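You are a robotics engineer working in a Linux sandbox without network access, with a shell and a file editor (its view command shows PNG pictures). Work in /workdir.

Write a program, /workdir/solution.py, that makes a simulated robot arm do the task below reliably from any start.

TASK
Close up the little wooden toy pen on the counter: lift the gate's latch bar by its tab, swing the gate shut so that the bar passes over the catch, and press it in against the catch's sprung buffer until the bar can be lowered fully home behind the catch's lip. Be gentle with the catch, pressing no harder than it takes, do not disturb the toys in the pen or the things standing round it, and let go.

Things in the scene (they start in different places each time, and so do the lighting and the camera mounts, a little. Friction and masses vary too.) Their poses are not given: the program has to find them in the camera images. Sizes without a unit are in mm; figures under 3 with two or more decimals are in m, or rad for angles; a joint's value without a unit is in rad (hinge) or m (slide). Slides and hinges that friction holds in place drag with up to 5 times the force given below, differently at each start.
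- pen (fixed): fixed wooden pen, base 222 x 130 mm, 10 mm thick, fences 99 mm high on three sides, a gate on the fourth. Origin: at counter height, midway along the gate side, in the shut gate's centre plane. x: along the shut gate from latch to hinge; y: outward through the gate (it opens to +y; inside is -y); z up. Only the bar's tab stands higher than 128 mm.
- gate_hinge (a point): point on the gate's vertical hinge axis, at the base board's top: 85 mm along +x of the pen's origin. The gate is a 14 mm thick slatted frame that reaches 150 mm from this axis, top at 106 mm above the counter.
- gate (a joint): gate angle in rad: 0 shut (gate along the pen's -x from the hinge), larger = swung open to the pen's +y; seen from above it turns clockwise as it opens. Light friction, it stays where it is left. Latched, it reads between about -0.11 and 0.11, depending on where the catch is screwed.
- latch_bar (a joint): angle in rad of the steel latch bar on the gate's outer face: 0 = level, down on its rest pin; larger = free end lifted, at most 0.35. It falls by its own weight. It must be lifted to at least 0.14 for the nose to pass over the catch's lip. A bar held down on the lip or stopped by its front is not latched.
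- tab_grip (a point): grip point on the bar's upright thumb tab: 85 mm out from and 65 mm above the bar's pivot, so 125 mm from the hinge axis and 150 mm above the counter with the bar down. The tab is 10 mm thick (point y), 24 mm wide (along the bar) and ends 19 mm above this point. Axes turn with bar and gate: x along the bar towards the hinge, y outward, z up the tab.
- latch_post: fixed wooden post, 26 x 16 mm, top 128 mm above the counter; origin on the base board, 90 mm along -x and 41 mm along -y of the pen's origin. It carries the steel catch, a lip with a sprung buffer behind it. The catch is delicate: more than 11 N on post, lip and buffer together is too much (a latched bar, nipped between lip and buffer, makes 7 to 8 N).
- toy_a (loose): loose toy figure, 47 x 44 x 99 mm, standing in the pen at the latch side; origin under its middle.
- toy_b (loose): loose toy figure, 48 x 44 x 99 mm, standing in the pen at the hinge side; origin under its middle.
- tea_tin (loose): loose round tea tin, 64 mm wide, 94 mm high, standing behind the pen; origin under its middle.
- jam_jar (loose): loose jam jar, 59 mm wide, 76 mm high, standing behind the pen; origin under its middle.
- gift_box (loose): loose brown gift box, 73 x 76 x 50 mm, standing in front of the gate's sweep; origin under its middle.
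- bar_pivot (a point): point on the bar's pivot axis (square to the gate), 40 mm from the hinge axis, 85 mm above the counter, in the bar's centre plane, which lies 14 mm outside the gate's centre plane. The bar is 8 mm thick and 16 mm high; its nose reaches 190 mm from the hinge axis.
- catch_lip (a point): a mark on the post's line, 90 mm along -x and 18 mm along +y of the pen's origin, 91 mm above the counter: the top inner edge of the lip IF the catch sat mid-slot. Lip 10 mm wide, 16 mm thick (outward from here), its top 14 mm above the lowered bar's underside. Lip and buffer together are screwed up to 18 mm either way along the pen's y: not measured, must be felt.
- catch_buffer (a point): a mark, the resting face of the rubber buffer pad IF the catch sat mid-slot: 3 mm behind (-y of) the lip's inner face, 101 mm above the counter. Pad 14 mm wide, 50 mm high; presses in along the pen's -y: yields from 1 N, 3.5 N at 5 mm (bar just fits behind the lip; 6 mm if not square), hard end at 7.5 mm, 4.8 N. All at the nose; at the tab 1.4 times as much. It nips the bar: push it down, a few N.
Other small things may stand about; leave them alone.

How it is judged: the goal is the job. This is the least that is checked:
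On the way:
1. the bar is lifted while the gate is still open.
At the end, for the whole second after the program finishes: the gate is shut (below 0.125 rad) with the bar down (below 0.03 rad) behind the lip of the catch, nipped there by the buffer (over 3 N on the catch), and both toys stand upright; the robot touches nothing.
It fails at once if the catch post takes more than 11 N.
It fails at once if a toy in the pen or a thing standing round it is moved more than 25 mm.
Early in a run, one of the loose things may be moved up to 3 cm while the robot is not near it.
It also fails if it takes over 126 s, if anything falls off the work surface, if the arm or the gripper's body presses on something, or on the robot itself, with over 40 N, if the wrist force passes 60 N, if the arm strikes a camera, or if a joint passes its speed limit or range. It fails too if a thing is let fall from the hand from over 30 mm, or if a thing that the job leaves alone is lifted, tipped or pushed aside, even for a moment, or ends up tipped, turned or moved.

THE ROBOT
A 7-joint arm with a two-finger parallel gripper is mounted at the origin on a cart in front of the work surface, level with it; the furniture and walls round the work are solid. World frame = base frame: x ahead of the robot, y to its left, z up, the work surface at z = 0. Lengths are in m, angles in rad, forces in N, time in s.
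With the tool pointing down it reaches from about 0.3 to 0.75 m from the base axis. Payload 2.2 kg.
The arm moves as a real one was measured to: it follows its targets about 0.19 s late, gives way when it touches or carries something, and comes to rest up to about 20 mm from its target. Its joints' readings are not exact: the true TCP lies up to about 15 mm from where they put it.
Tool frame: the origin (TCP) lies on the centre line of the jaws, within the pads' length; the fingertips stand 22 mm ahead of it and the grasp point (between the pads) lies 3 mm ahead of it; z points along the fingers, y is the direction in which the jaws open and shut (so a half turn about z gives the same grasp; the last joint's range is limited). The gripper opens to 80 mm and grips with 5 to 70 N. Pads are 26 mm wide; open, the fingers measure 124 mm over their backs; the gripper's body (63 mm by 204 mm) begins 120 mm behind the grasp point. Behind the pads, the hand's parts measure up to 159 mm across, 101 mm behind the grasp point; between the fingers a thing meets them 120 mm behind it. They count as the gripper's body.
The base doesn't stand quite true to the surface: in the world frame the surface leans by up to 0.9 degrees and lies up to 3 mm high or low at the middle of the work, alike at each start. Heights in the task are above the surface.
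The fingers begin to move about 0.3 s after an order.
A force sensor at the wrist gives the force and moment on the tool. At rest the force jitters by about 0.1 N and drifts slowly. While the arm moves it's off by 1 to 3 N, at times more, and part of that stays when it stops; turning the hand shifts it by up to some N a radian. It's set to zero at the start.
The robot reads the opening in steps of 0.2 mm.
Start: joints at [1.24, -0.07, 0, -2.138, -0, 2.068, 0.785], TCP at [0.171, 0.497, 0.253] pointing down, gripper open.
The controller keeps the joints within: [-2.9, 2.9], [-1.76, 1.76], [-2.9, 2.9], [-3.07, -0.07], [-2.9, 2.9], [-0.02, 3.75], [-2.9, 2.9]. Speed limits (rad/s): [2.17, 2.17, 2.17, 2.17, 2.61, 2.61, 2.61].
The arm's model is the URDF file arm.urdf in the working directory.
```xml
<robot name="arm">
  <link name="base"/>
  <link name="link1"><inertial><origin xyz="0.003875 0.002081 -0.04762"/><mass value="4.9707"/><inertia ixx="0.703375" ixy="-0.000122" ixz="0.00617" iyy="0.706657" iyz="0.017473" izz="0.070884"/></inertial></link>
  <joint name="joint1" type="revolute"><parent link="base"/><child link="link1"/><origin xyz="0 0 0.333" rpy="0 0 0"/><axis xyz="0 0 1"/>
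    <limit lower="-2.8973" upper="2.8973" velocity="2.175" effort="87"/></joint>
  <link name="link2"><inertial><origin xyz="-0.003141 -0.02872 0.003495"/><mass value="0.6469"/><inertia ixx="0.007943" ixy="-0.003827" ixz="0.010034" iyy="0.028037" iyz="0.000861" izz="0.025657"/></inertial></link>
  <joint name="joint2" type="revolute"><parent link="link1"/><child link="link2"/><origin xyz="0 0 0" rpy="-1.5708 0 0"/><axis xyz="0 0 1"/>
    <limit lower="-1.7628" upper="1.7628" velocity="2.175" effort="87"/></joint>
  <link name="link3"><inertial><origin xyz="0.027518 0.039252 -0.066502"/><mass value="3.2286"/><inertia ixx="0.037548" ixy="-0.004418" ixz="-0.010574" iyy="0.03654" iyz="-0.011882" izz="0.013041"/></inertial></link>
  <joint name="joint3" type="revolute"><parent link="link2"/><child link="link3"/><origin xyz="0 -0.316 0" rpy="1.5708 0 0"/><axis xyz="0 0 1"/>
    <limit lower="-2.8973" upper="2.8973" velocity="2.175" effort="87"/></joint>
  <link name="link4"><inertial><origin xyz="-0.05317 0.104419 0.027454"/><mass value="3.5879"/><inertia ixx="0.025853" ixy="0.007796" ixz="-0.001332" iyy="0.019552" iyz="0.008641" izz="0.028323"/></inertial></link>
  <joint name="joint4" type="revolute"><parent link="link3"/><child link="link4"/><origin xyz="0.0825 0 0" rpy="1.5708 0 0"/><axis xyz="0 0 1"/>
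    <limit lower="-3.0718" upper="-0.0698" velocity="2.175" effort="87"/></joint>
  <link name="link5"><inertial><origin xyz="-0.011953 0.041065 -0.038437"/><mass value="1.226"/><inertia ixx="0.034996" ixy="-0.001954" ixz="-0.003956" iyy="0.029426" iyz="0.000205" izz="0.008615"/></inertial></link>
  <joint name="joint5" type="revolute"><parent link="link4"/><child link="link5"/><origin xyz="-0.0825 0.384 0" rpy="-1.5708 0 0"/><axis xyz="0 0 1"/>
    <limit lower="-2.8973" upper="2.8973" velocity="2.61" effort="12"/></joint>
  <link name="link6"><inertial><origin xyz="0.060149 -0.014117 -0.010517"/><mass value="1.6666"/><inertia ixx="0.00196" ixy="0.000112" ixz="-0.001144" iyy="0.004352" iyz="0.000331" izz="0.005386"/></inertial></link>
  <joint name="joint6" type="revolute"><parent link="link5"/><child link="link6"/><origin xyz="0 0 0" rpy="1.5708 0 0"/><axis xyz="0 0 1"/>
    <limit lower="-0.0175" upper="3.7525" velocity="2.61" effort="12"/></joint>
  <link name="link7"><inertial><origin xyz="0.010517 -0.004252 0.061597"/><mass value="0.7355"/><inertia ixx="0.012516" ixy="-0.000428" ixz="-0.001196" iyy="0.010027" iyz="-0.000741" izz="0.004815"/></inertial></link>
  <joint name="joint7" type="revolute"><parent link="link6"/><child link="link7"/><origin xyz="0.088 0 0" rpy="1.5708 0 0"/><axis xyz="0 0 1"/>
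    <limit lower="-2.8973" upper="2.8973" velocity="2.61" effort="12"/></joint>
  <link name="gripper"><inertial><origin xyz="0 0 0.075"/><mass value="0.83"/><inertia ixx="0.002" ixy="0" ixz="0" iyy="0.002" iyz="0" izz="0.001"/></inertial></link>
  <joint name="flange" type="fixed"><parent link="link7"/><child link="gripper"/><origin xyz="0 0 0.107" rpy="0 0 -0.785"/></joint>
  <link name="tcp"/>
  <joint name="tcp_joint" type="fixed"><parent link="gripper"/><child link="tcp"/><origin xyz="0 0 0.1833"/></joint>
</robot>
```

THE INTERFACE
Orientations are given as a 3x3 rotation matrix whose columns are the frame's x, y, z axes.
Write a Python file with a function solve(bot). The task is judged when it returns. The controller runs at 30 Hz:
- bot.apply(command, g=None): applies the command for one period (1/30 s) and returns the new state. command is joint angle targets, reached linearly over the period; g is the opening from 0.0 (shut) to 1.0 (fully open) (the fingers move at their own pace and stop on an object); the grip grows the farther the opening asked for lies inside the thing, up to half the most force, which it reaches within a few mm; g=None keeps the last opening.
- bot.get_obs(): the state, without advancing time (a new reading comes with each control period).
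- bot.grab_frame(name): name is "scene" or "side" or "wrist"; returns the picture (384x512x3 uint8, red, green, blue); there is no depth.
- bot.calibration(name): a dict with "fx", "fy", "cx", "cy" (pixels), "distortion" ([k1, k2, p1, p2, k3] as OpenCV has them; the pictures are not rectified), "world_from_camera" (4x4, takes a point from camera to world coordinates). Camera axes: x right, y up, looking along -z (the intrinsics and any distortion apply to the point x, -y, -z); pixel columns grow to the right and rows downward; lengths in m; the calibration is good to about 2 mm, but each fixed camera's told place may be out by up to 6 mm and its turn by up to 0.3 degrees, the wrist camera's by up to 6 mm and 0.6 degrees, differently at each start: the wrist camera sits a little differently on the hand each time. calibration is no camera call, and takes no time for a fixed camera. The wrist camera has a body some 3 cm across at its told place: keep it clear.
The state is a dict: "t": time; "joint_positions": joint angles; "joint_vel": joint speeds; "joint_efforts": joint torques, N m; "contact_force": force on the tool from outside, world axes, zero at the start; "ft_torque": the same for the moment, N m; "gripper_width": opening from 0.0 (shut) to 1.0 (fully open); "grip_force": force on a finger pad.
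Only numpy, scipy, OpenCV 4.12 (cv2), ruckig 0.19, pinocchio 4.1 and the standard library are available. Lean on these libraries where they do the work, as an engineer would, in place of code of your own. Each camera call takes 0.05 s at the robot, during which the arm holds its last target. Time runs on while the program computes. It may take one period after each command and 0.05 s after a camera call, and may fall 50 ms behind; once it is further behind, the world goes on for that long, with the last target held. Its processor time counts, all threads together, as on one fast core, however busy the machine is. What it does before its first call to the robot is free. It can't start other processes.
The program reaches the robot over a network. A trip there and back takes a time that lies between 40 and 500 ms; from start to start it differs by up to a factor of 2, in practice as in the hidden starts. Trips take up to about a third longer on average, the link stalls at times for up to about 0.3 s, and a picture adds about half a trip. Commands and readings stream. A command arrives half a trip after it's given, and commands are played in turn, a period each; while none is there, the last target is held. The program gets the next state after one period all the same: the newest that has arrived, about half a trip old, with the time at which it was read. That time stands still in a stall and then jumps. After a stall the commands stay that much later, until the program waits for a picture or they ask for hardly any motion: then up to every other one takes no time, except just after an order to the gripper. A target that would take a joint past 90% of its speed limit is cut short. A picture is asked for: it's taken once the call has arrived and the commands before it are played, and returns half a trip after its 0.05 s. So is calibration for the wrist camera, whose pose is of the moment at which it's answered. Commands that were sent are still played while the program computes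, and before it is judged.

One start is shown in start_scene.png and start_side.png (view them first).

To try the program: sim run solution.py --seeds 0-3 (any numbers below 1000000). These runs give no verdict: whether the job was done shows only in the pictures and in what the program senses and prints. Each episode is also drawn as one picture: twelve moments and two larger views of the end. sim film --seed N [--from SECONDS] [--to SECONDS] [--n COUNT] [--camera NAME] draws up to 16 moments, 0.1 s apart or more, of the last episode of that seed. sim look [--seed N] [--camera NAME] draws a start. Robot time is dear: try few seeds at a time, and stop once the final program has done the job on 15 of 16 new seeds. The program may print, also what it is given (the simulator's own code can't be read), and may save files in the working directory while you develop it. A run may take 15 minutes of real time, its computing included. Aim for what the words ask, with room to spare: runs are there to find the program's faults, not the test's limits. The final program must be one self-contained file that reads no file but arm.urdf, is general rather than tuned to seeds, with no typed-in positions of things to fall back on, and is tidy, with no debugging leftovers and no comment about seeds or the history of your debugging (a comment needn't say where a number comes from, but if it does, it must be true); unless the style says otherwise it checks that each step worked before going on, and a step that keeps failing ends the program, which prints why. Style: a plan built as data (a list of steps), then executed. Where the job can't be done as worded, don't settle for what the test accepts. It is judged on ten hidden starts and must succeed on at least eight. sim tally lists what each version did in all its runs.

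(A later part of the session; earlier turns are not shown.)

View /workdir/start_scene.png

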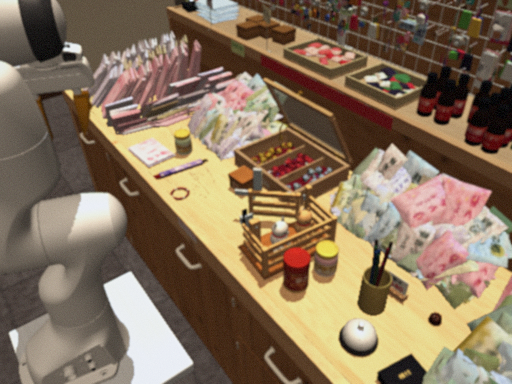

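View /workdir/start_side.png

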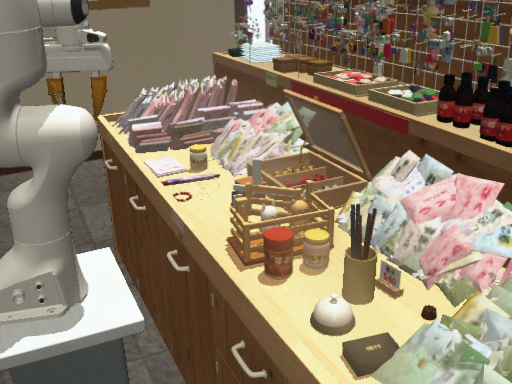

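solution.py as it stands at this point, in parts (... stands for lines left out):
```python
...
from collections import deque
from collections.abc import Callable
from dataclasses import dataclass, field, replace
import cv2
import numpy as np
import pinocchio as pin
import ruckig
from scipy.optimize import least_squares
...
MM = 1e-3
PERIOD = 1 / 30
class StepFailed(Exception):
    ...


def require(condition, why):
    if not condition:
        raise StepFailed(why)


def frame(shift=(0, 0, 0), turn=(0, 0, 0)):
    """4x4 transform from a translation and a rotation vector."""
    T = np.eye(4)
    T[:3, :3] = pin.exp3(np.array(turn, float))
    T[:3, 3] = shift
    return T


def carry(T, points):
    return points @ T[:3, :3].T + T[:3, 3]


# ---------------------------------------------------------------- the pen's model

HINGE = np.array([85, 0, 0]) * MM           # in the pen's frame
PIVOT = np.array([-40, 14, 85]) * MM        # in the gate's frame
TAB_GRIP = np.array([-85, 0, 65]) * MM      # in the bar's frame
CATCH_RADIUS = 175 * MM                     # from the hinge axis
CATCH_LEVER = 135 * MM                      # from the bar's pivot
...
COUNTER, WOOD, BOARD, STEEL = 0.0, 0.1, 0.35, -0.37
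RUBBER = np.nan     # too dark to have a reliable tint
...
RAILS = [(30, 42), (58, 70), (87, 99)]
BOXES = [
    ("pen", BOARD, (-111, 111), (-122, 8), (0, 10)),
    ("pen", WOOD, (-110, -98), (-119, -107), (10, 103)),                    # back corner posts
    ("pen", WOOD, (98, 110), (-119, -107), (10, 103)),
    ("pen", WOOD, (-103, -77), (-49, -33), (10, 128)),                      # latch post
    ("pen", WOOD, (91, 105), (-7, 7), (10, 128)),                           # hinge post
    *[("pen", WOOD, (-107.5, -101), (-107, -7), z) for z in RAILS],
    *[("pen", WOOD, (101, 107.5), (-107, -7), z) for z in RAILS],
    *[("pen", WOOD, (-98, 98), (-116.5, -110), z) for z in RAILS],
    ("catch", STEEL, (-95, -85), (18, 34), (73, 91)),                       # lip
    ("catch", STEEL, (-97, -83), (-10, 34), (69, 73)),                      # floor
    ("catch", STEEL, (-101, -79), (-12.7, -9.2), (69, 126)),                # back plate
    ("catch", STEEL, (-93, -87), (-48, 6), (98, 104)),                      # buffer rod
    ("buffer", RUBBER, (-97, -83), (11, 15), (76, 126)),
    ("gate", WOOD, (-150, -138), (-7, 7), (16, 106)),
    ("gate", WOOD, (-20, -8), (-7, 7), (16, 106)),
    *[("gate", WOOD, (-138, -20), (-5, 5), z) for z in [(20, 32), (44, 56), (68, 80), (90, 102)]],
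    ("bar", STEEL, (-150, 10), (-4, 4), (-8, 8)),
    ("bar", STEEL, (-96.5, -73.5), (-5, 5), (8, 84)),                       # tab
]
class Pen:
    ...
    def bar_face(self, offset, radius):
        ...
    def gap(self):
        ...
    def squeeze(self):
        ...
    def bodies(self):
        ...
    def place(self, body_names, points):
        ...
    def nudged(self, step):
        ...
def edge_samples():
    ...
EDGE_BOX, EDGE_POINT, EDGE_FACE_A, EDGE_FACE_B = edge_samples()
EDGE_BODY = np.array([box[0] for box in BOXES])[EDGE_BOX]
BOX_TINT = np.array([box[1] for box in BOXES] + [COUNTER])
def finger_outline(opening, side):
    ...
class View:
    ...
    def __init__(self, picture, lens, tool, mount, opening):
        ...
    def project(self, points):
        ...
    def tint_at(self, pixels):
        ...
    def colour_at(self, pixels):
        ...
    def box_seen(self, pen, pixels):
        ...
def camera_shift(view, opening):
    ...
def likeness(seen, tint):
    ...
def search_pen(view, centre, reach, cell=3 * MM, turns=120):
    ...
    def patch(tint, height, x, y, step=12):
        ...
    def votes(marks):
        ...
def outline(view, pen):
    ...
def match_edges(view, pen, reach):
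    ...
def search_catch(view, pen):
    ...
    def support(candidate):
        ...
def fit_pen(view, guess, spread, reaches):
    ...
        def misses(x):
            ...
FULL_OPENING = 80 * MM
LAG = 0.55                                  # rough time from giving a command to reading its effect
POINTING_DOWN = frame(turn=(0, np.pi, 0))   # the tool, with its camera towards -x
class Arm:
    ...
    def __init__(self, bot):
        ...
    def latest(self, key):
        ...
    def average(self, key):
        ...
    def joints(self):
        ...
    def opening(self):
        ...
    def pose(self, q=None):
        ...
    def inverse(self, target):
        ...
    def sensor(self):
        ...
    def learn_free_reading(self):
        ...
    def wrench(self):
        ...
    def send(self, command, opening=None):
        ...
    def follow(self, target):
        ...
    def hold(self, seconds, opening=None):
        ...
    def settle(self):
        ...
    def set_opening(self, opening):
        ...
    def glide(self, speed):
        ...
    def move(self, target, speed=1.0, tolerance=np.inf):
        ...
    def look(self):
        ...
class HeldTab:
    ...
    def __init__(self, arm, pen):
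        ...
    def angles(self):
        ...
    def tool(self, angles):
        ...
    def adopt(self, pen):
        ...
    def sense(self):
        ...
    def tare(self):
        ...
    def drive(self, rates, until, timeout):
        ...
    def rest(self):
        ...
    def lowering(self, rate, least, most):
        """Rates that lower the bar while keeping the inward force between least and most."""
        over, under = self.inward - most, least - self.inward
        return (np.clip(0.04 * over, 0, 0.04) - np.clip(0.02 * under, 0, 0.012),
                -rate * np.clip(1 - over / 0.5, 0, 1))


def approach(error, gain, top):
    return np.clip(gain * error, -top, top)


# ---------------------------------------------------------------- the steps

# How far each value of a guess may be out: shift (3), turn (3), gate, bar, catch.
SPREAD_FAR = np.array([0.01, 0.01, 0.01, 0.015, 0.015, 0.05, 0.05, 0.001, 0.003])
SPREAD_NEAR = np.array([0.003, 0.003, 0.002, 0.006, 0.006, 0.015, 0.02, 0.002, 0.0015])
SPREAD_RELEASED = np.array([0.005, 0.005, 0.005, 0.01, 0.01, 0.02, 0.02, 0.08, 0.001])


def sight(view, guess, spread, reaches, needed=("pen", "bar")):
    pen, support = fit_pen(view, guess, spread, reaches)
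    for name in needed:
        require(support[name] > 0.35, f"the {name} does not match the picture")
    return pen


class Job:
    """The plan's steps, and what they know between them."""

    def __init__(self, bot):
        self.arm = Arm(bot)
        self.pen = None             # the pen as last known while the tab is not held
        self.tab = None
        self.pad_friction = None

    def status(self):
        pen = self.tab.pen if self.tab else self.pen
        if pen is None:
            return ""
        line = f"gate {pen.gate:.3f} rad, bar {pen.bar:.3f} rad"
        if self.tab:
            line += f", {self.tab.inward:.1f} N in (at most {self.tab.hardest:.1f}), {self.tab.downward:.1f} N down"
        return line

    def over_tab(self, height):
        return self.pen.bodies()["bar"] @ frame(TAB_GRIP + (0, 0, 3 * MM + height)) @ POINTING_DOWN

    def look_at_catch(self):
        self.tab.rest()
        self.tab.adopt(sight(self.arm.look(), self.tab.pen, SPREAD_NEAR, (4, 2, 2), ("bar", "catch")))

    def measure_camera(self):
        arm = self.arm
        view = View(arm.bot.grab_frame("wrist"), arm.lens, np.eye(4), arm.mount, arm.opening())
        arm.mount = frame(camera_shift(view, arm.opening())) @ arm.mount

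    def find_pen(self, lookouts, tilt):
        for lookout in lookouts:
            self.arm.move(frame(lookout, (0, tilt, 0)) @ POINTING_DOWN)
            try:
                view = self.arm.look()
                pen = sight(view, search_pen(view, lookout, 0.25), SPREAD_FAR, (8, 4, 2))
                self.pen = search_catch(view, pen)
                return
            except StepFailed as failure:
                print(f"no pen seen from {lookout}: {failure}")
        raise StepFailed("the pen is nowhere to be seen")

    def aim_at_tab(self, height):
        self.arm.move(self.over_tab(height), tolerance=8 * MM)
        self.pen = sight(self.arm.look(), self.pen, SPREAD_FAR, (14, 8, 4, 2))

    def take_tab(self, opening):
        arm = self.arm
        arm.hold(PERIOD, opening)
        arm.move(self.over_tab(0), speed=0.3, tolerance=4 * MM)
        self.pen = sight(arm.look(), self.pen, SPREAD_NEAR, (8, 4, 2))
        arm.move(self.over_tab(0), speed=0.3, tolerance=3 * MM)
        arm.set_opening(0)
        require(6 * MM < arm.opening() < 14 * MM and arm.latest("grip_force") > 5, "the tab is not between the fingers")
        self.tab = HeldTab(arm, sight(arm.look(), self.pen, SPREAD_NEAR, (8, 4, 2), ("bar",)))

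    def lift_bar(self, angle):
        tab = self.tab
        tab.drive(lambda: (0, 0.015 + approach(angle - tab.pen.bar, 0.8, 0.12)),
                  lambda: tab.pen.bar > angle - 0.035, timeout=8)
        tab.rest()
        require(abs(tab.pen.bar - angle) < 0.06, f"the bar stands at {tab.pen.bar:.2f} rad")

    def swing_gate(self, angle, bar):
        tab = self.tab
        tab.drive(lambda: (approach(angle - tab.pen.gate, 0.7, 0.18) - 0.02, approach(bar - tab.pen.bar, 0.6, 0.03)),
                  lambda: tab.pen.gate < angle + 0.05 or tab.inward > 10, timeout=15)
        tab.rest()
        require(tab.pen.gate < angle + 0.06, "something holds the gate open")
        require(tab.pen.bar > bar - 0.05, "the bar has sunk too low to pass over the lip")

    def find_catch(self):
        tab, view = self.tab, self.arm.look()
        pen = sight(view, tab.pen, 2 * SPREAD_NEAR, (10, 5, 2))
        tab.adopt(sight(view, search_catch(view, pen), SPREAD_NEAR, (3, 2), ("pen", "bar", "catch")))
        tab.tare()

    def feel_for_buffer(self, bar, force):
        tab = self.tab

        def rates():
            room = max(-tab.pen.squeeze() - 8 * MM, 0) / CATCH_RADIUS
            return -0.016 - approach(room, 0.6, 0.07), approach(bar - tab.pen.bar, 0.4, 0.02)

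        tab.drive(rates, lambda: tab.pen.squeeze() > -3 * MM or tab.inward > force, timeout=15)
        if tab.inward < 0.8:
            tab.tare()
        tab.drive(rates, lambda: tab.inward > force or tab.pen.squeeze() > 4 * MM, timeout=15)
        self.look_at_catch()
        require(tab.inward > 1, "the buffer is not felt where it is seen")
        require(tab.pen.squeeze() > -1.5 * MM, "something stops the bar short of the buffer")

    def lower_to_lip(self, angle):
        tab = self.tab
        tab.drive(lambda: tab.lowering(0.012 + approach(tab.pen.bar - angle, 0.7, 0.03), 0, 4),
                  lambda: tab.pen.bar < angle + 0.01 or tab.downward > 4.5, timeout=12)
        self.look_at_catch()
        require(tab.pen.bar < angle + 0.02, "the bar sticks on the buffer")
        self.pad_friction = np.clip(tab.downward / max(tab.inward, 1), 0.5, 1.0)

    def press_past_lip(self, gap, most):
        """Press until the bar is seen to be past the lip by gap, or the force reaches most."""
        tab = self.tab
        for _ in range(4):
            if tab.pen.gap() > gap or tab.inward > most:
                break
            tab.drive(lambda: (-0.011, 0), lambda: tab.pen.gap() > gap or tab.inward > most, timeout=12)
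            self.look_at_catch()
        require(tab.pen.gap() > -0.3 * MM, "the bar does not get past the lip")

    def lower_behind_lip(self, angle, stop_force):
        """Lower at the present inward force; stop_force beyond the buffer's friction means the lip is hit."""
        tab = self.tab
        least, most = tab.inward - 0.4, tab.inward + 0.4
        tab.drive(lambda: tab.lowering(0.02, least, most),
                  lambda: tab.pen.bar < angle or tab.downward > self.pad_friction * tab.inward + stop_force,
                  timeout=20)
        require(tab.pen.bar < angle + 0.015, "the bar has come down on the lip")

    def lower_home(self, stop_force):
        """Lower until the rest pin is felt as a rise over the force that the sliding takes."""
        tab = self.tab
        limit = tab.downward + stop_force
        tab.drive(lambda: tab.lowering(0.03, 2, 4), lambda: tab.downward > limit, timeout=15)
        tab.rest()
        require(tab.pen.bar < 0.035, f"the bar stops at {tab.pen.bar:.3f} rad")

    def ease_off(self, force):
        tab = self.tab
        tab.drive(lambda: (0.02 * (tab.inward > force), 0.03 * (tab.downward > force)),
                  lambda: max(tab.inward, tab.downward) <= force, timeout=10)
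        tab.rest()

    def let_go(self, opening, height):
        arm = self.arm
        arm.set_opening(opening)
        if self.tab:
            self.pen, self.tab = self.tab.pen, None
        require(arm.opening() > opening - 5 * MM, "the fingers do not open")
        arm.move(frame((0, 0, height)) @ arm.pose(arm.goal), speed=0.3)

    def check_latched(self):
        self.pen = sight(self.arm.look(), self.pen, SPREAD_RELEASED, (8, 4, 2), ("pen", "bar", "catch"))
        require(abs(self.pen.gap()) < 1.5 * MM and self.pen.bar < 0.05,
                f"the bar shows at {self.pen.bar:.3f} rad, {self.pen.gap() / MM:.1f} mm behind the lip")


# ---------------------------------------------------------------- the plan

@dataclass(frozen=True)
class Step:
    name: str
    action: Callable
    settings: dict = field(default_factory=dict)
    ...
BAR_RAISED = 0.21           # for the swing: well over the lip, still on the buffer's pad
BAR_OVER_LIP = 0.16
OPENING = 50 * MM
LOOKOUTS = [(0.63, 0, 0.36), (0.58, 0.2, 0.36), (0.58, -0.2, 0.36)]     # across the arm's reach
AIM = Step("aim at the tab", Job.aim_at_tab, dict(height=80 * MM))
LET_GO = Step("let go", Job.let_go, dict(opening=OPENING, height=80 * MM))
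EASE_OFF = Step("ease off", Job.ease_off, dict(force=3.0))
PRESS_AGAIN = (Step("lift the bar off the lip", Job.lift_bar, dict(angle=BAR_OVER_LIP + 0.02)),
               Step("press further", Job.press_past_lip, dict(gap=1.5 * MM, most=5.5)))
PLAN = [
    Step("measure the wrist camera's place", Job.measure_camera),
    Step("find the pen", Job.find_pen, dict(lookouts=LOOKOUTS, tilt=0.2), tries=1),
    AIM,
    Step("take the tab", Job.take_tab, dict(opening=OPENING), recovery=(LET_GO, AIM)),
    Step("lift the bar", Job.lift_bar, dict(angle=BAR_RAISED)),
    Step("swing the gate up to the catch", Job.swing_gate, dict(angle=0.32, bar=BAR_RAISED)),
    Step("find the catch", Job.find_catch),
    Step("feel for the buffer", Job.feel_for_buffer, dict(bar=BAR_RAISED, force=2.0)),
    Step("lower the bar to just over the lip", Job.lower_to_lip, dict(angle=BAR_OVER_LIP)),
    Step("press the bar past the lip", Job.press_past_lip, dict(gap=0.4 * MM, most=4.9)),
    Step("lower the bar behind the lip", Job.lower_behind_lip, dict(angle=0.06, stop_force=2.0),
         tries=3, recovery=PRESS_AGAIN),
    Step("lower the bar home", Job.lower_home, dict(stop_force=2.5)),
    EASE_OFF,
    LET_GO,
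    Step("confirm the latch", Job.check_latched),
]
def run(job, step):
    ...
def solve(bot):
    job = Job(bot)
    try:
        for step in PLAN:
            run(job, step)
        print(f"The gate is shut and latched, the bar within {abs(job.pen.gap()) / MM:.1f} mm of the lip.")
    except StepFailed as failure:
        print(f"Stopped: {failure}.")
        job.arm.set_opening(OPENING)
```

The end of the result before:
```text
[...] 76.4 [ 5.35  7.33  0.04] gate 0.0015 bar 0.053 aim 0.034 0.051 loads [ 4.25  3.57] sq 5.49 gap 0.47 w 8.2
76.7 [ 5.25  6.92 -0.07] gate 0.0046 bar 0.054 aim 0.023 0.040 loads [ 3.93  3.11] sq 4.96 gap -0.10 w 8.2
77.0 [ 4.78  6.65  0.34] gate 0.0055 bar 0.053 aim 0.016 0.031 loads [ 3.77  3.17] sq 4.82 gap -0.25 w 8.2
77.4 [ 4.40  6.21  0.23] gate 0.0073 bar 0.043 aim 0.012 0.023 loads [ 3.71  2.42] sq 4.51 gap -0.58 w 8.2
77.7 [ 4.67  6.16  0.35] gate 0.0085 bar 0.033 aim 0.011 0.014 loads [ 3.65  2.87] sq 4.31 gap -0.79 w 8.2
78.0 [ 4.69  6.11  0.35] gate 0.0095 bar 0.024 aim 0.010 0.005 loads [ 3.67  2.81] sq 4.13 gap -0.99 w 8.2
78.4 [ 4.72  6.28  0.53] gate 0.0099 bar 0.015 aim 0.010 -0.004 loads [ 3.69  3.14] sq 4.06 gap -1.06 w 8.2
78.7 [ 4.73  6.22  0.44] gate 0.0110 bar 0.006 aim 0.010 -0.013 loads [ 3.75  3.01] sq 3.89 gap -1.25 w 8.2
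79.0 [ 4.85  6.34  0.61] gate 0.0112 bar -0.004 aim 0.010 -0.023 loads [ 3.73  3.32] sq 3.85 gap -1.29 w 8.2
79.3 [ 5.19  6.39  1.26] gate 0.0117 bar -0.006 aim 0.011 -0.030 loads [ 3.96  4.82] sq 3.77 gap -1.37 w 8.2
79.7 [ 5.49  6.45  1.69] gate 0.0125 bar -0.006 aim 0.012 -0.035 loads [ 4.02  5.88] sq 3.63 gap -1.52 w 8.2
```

```bash
cd /workdir; python - <<'E'
s=open('solution.py').read()
def rep(a,b):
    global s
    assert s.count(a)==1,a;s=s.replace(a,b)
rep('''def frame(shift''','''def approach(error, gain, top):
    """A rate proportional to the error, no faster than top."""
    return np.clip(gain * error, -top, top)


def frame(shift''')
rep('''def approach(error, gain, top):
    return np.clip(gain * error, -top, top)


''','')
rep('''needed=("pen", "bar")):
''','''needed=("pen", "bar")):
    """Fit the pen to a view, and insist that the picture bears out the needed bodies."""
''')
rep('''def carry(T, points):
''','''def carry(T, points):
    """Points taken through a transform."""
''')
rep('''    def feel_for_buffer(self, bar, force):
''','''    def feel_for_buffer(self, bar, force):
        """Creep in over the lip, note the gate's own drag just short of the buffer, and stop at force."""
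''')
rep('''    def lower_to_lip(self, angle):
''','''    def lower_to_lip(self, angle):
        """Slide the bar down the buffer's pad to just over the lip, noting the pad's friction."""
''')
rep("    action: Callable\n","    action: Callable        # a method of Job; raises StepFailed if its check does not pass\n")
rep('''f"gate {pen.gate:.3f} rad, bar {pen.bar:.3f} rad"''','''f"gate {pen.gate:6.3f} rad, bar {pen.bar:6.3f} rad"''')
rep('''print(f"The gate is shut and latched, the bar within {abs(job.pen.gap()) / MM:.1f} mm of the lip.")''','''print(f"The gate is shut and latched; the bar shows {abs(job.pen.gap()) / MM:.1f} mm from the lip.")''')
open('solution.py','w').write(s)
E
awk 'length>120' solution.py; sed -n 1,135p solution.py; sim run solution.py --seeds 100-105
```

```text
"""Shut and latch the toy pen's gate.

A box model of the pen is fitted to wrist pictures. That gives the hinge, the tab and the catch
relative to the hand, whatever the error in the joint readings. With the tab held, the hand is
driven in the mechanism's own two angles, gate and bar. The buffer is found by feel, and the gap
between bar and lip is checked by eye before the bar goes down. The steps are listed in PLAN.
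"""
from collections import deque
from collections.abc import Callable
from dataclasses import dataclass, field, replace

import cv2
import numpy as np
import pinocchio as pin
import ruckig
from scipy.optimize import least_squares

cv2.setNumThreads(1)
MM = 1e-3
PERIOD = 1 / 30


class StepFailed(Exception):
    """A step's check did not pass; the message says why."""


def require(condition, why):
    if not condition:
        raise StepFailed(why)


def approach(error, gain, top):
    """A rate proportional to the error, no faster than top."""
    return np.clip(gain * error, -top, top)


def frame(shift=(0, 0, 0), turn=(0, 0, 0)):
    """4x4 transform from a translation and a rotation vector."""
    T = np.eye(4)
    T[:3, :3] = pin.exp3(np.array(turn, float))
    T[:3, 3] = shift
    return T


def carry(T, points):
    """Points taken through a transform."""
    return points @ T[:3, :3].T + T[:3, 3]


# ---------------------------------------------------------------- the pen's model

HINGE = np.array([85, 0, 0]) * MM           # in the pen's frame
PIVOT = np.array([-40, 14, 85]) * MM        # in the gate's frame
TAB_GRIP = np.array([-85, 0, 65]) * MM      # in the bar's frame
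CATCH_RADIUS = 175 * MM                     # from the hinge axis
CATCH_LEVER = 135 * MM                      # from the bar's pivot

# Tint is log(red / blue), taken relative to the counter's: shadows hardly change it.
COUNTER, WOOD, BOARD, STEEL = 0.0, 0.1, 0.35, -0.37
RUBBER = np.nan     # too dark to have a reliable tint

# Boxes: body, tint, and x, y, z extents in mm in that body's frame.
RAILS = [(30, 42), (58, 70), (87, 99)]
BOXES = [
    ("pen", BOARD, (-111, 111), (-122, 8), (0, 10)),
    ("pen", WOOD, (-110, -98), (-119, -107), (10, 103)),                    # back corner posts
    ("pen", WOOD, (98, 110), (-119, -107), (10, 103)),
    ("pen", WOOD, (-103, -77), (-49, -33), (10, 128)),                      # latch post
    ("pen", WOOD, (91, 105), (-7, 7), (10, 128)),                           # hinge post
    *[("pen", WOOD, (-107.5, -101), (-107, -7), z) for z in RAILS],
    *[("pen", WOOD, (101, 107.5), (-107, -7), z) for z in RAILS],
    *[("pen", WOOD, (-98, 98), (-116.5, -110), z) for z in RAILS],
    ("catch", STEEL, (-95, -85), (18, 34), (73, 91)),                       # lip
    ("catch", STEEL, (-97, -83), (-10, 34), (69, 73)),                      # floor
    ("catch", STEEL, (-101, -79), (-12.7, -9.2), (69, 126)),                # back plate
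    ("catch", STEEL, (-93, -87), (-48, 6), (98, 104)),                      # buffer rod
    ("buffer", RUBBER, (-97, -83), (11, 15), (76, 126)),
    ("gate", WOOD, (-150, -138), (-7, 7), (16, 106)),
    ("gate", WOOD, (-20, -8), (-7, 7), (16, 106)),
    *[("gate", WOOD, (-138, -20), (-5, 5), z) for z in [(20, 32), (44, 56), (68, 80), (90, 102)]],
    ("bar", STEEL, (-150, 10), (-4, 4), (-8, 8)),
    ("bar", STEEL, (-96.5, -73.5), (-5, 5), (8, 84)),                       # tab
]


@dataclass(frozen=True)
class Pen:
    """Where the pen is and how its moving parts stand."""
    pose: np.ndarray
    gate: float
    bar: float = 0.0
    catch: float = 0.0      # the catch's shift from mid-slot, along the pen's y

    def bar_face(self, offset, radius):
        """The pen's y at which a face of the bar crosses the catch."""
        return (offset + radius * np.sin(self.gate)) / np.cos(self.gate)

    def gap(self):
        """From the bar's outer face to the lip's inner face; negative until the bar is past it."""
        return 18 * MM + self.catch - max(self.bar_face(18 * MM, CATCH_RADIUS + d * MM) for d in (-5, 5))

    def squeeze(self):
        """How far the bar presses the buffer in; negative while it is clear of it."""
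        return 15 * MM + self.catch - min(self.bar_face(10 * MM, CATCH_RADIUS + d * MM) for d in (-7, 7))

    def bodies(self):
        gate = self.pose @ frame(HINGE, (0, 0, -self.gate))
        return {"pen": self.pose,
                "catch": self.pose @ frame((0, self.catch, 0)),
                "buffer": self.pose @ frame((0, self.catch - max(self.squeeze(), 0), 0)),
                "gate": gate,
                "bar": gate @ frame(PIVOT, (0, self.bar, 0))}

    def place(self, body_names, points):
        """World positions of points that are given in their bodies' frames."""
        world = np.empty_like(points)
        for name, T in self.bodies().items():
            world[body_names == name] = carry(T, points[body_names == name])
        return world

    def nudged(self, step):
        """The pen after a step of [shift (3), turn (3), gate, bar, catch]."""
        return Pen(self.pose @ frame(step[:3], step[3:6]),
                   self.gate + step[6], self.bar + step[7], self.catch + step[8])


def edge_samples():
    """Points along every box's edges: box number, point, and the normals of the two faces."""
    rows = []
    for n, (_, tint, *extent) in enumerate(BOXES):
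        extent = np.array(extent) * MM
        spacing = (1.5 if tint == STEEL else 3) * MM
        for a in range(3):
            b, c = (a + 1) % 3, (a + 2) % 3
            count = max(2, round(np.ptp(extent[a]) / spacing))
seed 100: ran (78.18 s, 0.76 s of it while the program computed)
  peaks (forces smoothed over 0.04 s; joint_speed as a share of its limit): {'wrist_N': 9.03, 'joint_speed': 0.41}
  printed:
      0.4 s  measure the wrist camera's place    
      7.0 s  find the pen                        gate  0.870 rad, bar -0.000 rad
     11.1 s  aim at the tab                      gate  0.859 rad, bar -0.000 rad
     22.1 s  take the tab                        gate  0.860 rad, bar -0.000 rad, 0.0 N in (at most 0.0), 0.0 N down
     25.6 s  lift the bar                        gate  0.831 rad, bar  0.207 rad, 0.4 N in (at most 0.5), -1.4 N down
     30.4 s  swing the gate up to the catch      gate  0.311 rad, bar  0.213 rad, 0.6 N in (at most 0.6), -0.9 N down
     31.2 s  find the catch                      gate  0.329 rad, bar  0.213 rad, 0.0 N in (at most 0.6), 0.0 N down
     40.3 s  feel for the buffer                 gate  0.081 rad, bar  0.207 rad, 2.3 N in (at most 2.3), -0.1 N down
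     44.3 s  lower the bar to just over the lip  gate  0.073 rad, bar  0.158 rad, 2.8 N in (at most 2.9), 2.1 N down
     52.8 s  press the bar past the lip          gate  0.058 rad, bar  0.158 rad, 4.4 N in (at most 4.4), 1.6 N down
     61.3 s  lower the bar behind the lip        gate  0.057 rad, bar  0.060 rad, 4.9 N in (at most 5.1), 3.2 N down
     68.3 s  lower the bar home                  gate  0.070 rad, bar -0.003 rad, 3.5 N in (at most 5.1), 5.9 N down
     71.2 s  ease off                            gate  0.075 rad, bar -0.001 rad, 1.6 N in (at most 5.1), 1.5 N down
     75.5 s  let go                              gate  0.075 rad, bar -0.001 rad
     76.3 s  confirm the latch                   gate  0.062 rad, bar -0.009 rad
    The gate is shut and latched; the bar shows 0.5 mm from the lip.
seed 101: ran (76.27 s, 0.8 s of it while the program computed)
  peaks (forces smoothed over 0.04 s; joint_speed as a share of its limit): {'wrist_N': 7.85, 'joint_speed': 0.42}
  printed:
      0.5 s  measure the wrist camera's place    
      7.1 s  find the pen                        gate  0.829 rad, bar -0.000 rad
     11.4 s  aim at the tab                      gate  0.833 rad, bar -0.000 rad
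     22.4 s  take the tab                        gate  0.835 rad, bar -0.000 rad, 0.0 N in (at most 0.0), 0.0 N down
     25.9 s  lift the bar                        gate  0.800 rad, bar  0.208 rad, 0.4 N in (at most 0.5), -0.5 N down
     30.4 s  swing the gate up to the catch      gate  0.311 rad, bar  0.213 rad, 0.3 N in (at most 0.6), 0.2 N down
     31.1 s  find the catch                      gate  0.326 rad, bar  0.214 rad, 0.0 N in (at most 0.6), 0.0 N down
     40.4 s  feel for the buffer                 gate  0.076 rad, bar  0.206 rad, 2.1 N in (at most 2.1), 0.5 N down
     44.1 s  lower the bar to just over the lip  gate  0.070 rad, bar  0.158 rad, 2.7 N in (at most 2.7), 2.8 N down
     52.4 s  press the bar past the lip          gate  0.053 rad, bar  0.157 rad, 4.3 N in (at most 4.3), 2.2 N down
     59.3 s  lower the bar behind the lip        gate  0.053 rad, bar  0.060 rad, 4.7 N in (at most 4.7), 3.1 N down
     65.8 s  lower the bar home                  gate  0.064 rad, bar -0.013 rad, 3.9 N in (at most 4.9), 6.2 N down
     69.5 s  ease off                            gate  0.072 rad, bar -0.011 rad, 2.1 N in (at most 4.9), 1.6 N down
     73.7 s  let go                              gate  0.072 rad, bar -0.011 rad
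     74.5 s  confirm the latch                   gate  0.058 rad, bar -0.009 rad
    The gate is shut and latched; the bar shows 0.2 mm from the lip.
seed 102: ran (72.55 s, 0.85 s of it while the program computed)
  peaks (forces smoothed over 0.04 s; joint_speed as a share of its limit): {'wrist_N': 8.64, 'joint_speed': 0.4}
  printed:
      0.3 s  measure the wrist camera's place    
      6.2 s  find the pen                        gate  0.804 rad, bar -0.000 rad
     10.1 s  aim at the tab                      gate  0.799 rad, bar -0.000 rad
     18.7 s  take the tab                        gate  0.806 rad, bar -0.000 rad, 0.0 N in (at most 0.0), 0.0 N down
     21.9 s  lift the bar                        gate  0.778 rad, bar  0.199 rad, 0.5 N in (at most 0.7), -1.0 N down
     26.0 s  swing the gate up to the catch      gate  0.337 rad, bar  0.209 rad, 0.6 N in (at most 0.7), -0.4 N down
     26.6 s  find the catch                      gate  0.351 rad, bar  0.209 rad, 0.0 N in (at most 0.7), 0.0 N down
     37.5 s  feel for the buffer                 gate  0.030 rad, bar  0.204 rad, 2.1 N in (at most 2.1), 0.9 N down
     40.8 s  lower the bar to just over the lip  gate  0.018 rad, bar  0.163 rad, 3.1 N in (at most 3.1), 2.3 N down
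     47.9 s  press the bar past the lip          gate  0.008 rad, bar  0.161 rad, 4.0 N in (at most 4.0), 2.1 N down
     58.8 s  lower the bar behind the lip        gate  0.006 rad, bar  0.060 rad, 4.6 N in (at most 4.8), 2.7 N down
     63.5 s  lower the bar home                  gate  0.016 rad, bar -0.002 rad, 4.2 N in (at most 4.8), 7.4 N down
     66.6 s  ease off                            gate  0.022 rad, bar -0.001 rad, 2.8 N in (at most 4.8), 2.1 N down
     70.4 s  let go                              gate  0.022 rad, bar -0.001 rad
     70.9 s  confirm the latch                   gate  0.011 rad, bar -0.006 rad
    The gate is shut and latched; the bar shows 0.2 mm from the lip.
seed 103: ran (74.43 s, 0.77 s of it while the program computed)
  peaks (forces smoothed over 0.04 s; joint_speed as a share of its limit): {'wrist_N': 9.37, 'joint_speed': 0.46}
  printed:
      0.4 s  measure the wrist camera's place    
      6.7 s  find the pen                        gate  0.590 rad, bar -0.000 rad
     10.7 s  aim at the tab                      gate  0.594 rad, bar -0.000 rad
     21.0 s  take the tab                        gate  0.590 rad, bar -0.000 rad, 0.0 N in (at most 0.0), 0.0 N down
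     24.5 s  lift the bar                        gate  0.587 rad, bar  0.203 rad, -0.6 N in (at most 0.0), -2.1 N down
     28.1 s  swing the gate up to the catch      gate  0.338 rad, bar  0.222 rad, 0.7 N in (at most 0.8), -1.1 N down
     28.8 s  find the catch                      gate  0.351 rad, bar  0.222 rad, 0.0 N in (at most 0.8), 0.0 N down
     40.1 s  feel for the buffer                 gate -0.002 rad, bar  0.212 rad, 2.3 N in (at most 2.3), 0.8 N down
     43.4 s  lower the bar to just over the lip  gate -0.008 rad, bar  0.159 rad, 2.8 N in (at most 2.8), 1.5 N down
     49.4 s  press the bar past the lip          gate -0.024 rad, bar  0.158 rad, 4.4 N in (at most 4.4), 1.9 N down
     57.8 s  lower the bar behind the lip        gate -0.024 rad, bar  0.059 rad, 4.7 N in (at most 5.3), 3.0 N down
     62.7 s  lower the bar home                  gate -0.015 rad, bar -0.004 rad, 4.1 N in (at most 5.3), 7.4 N down
     68.0 s  ease off                            gate -0.005 rad, bar -0.002 rad, 2.2 N in (at most 5.3), 1.5 N down
     72.0 s  let go                              gate -0.005 rad, bar -0.002 rad
     72.7 s  confirm the latch                   gate -0.021 rad, bar -0.010 rad
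    The gate is shut and latched; the bar shows 0.1 mm from the lip.
seed 104: ran (76.13 s, 0.91 s of it while the program computed)
  peaks (forces smoothed over 0.04 s; joint_speed as a share of its limit): {'wrist_N': 9.66, 'joint_speed': 0.42}
  printed:
      0.4 s  measure the wrist camera's place    
      6.2 s  find the pen                        gate  0.818 rad, bar -0.000 rad
     10.0 s  aim at the tab                      gate  0.805 rad, bar -0.000 rad
     19.6 s  take the tab                        gate  0.801 rad, bar  0.000 rad, 0.0 N in (at most 0.0), 0.0 N down
     23.0 s  lift the bar                        gate  0.783 rad, bar  0.200 rad, -0.2 N in (at most 0.4), -1.0 N down
     27.2 s  swing the gate up to the catch      gate  0.338 rad, bar  0.207 rad, 0.5 N in (at most 0.6), -0.7 N down
     27.8 s  find the catch                      gate  0.355 rad, bar  0.207 rad, 0.0 N in (at most 0.6), 0.0 N down
     38.1 s  feel for the buffer                 gate  0.118 rad, bar  0.202 rad, 2.2 N in (at most 2.2), -0.2 N down
     41.4 s  lower the bar to just over the lip  gate  0.107 rad, bar  0.163 rad, 2.9 N in (at most 3.0), 1.8 N down
     50.3 s  press the bar past the lip          gate  0.090 rad, bar  0.161 rad, 4.7 N in (at most 4.7), 1.8 N down
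     62.1 s  lower the bar behind the lip        gate  0.091 rad, bar  0.059 rad, 5.2 N in (at most 5.8), 3.6 N down
     67.3 s  lower the bar home                  gate  0.102 rad, bar -0.003 rad, 4.3 N in (at most 5.8), 7.5 N down
     70.2 s  ease off                            gate  0.108 rad, bar -0.001 rad, 2.2 N in (at most 5.8), 0.6 N down
     74.0 s  let go                              gate  0.108 rad, bar -0.001 rad
     74.5 s  confirm the latch                   gate  0.093 rad, bar -0.011 rad
    The gate is shut and latched; the bar shows 0.2 mm from the lip.
seed 105: ran (76.93 s, 0.74 s of it while the program computed)
  peaks (forces smoothed over 0.04 s; joint_speed as a share of its limit): {'wrist_N': 8.27, 'joint_speed': 0.44}
  printed:
      0.4 s  measure the wrist camera's place    
      6.6 s  find the pen                        gate  0.661 rad, bar -0.000 rad
     10.4 s  aim at the tab                      gate  0.645 rad, bar -0.000 rad
     21.0 s  take the tab                        gate  0.638 rad, bar -0.000 rad, 0.0 N in (at most 0.0), 0.0 N down
     24.6 s  lift the bar                        gate  0.610 rad, bar  0.211 rad, 0.5 N in (at most 0.6), 0.2 N down
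     28.1 s  swing the gate up to the catch      gate  0.330 rad, bar  0.221 rad, 0.6 N in (at most 0.7), -0.2 N down
     28.8 s  find the catch                      gate  0.346 rad, bar  0.221 rad, 0.0 N in (at most 0.7), 0.0 N down
     40.2 s  feel for the buffer                 gate -0.041 rad, bar  0.204 rad, 2.3 N in (at most 2.3), 1.0 N down
     43.6 s  lower the bar to just over the lip  gate -0.049 rad, bar  0.159 rad, 3.0 N in (at most 3.1), 2.2 N down
     51.7 s  press the bar past the lip          gate -0.063 rad, bar  0.158 rad, 4.4 N in (at most 4.4), 2.1 N down
     61.3 s  lower the bar behind the lip        gate -0.063 rad, bar  0.059 rad, 5.2 N in (at most 5.2), 2.8 N down
     67.4 s  lower the bar home                  gate -0.052 rad, bar -0.002 rad, 4.4 N in (at most 5.2), 7.5 N down
     70.5 s  ease off                            gate -0.044 rad, bar -0.001 rad, 2.3 N in (at most 5.2), 0.3 N down
     74.5 s  let go                              gate -0.044 rad, bar -0.001 rad
     75.2 s  confirm the latch                   gate -0.061 rad, bar -0.007 rad
    The gate is shut and latched; the bar shows 0.1 mm from the lip.
seed 100 drawn, picture: /workdir/pics/film_13_100.png
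seed 101 drawn, picture: /workdir/pics/film_13_101.png
seed 102 drawn, picture: /workdir/pics/film_13_102.png
seed 103 drawn, picture: /workdir/pics/film_13_103.png
seed 104 drawn, picture: /workdir/pics/film_13_104.png
seed 105 drawn, picture: /workdir/pics/film_13_105.png
6 run
```

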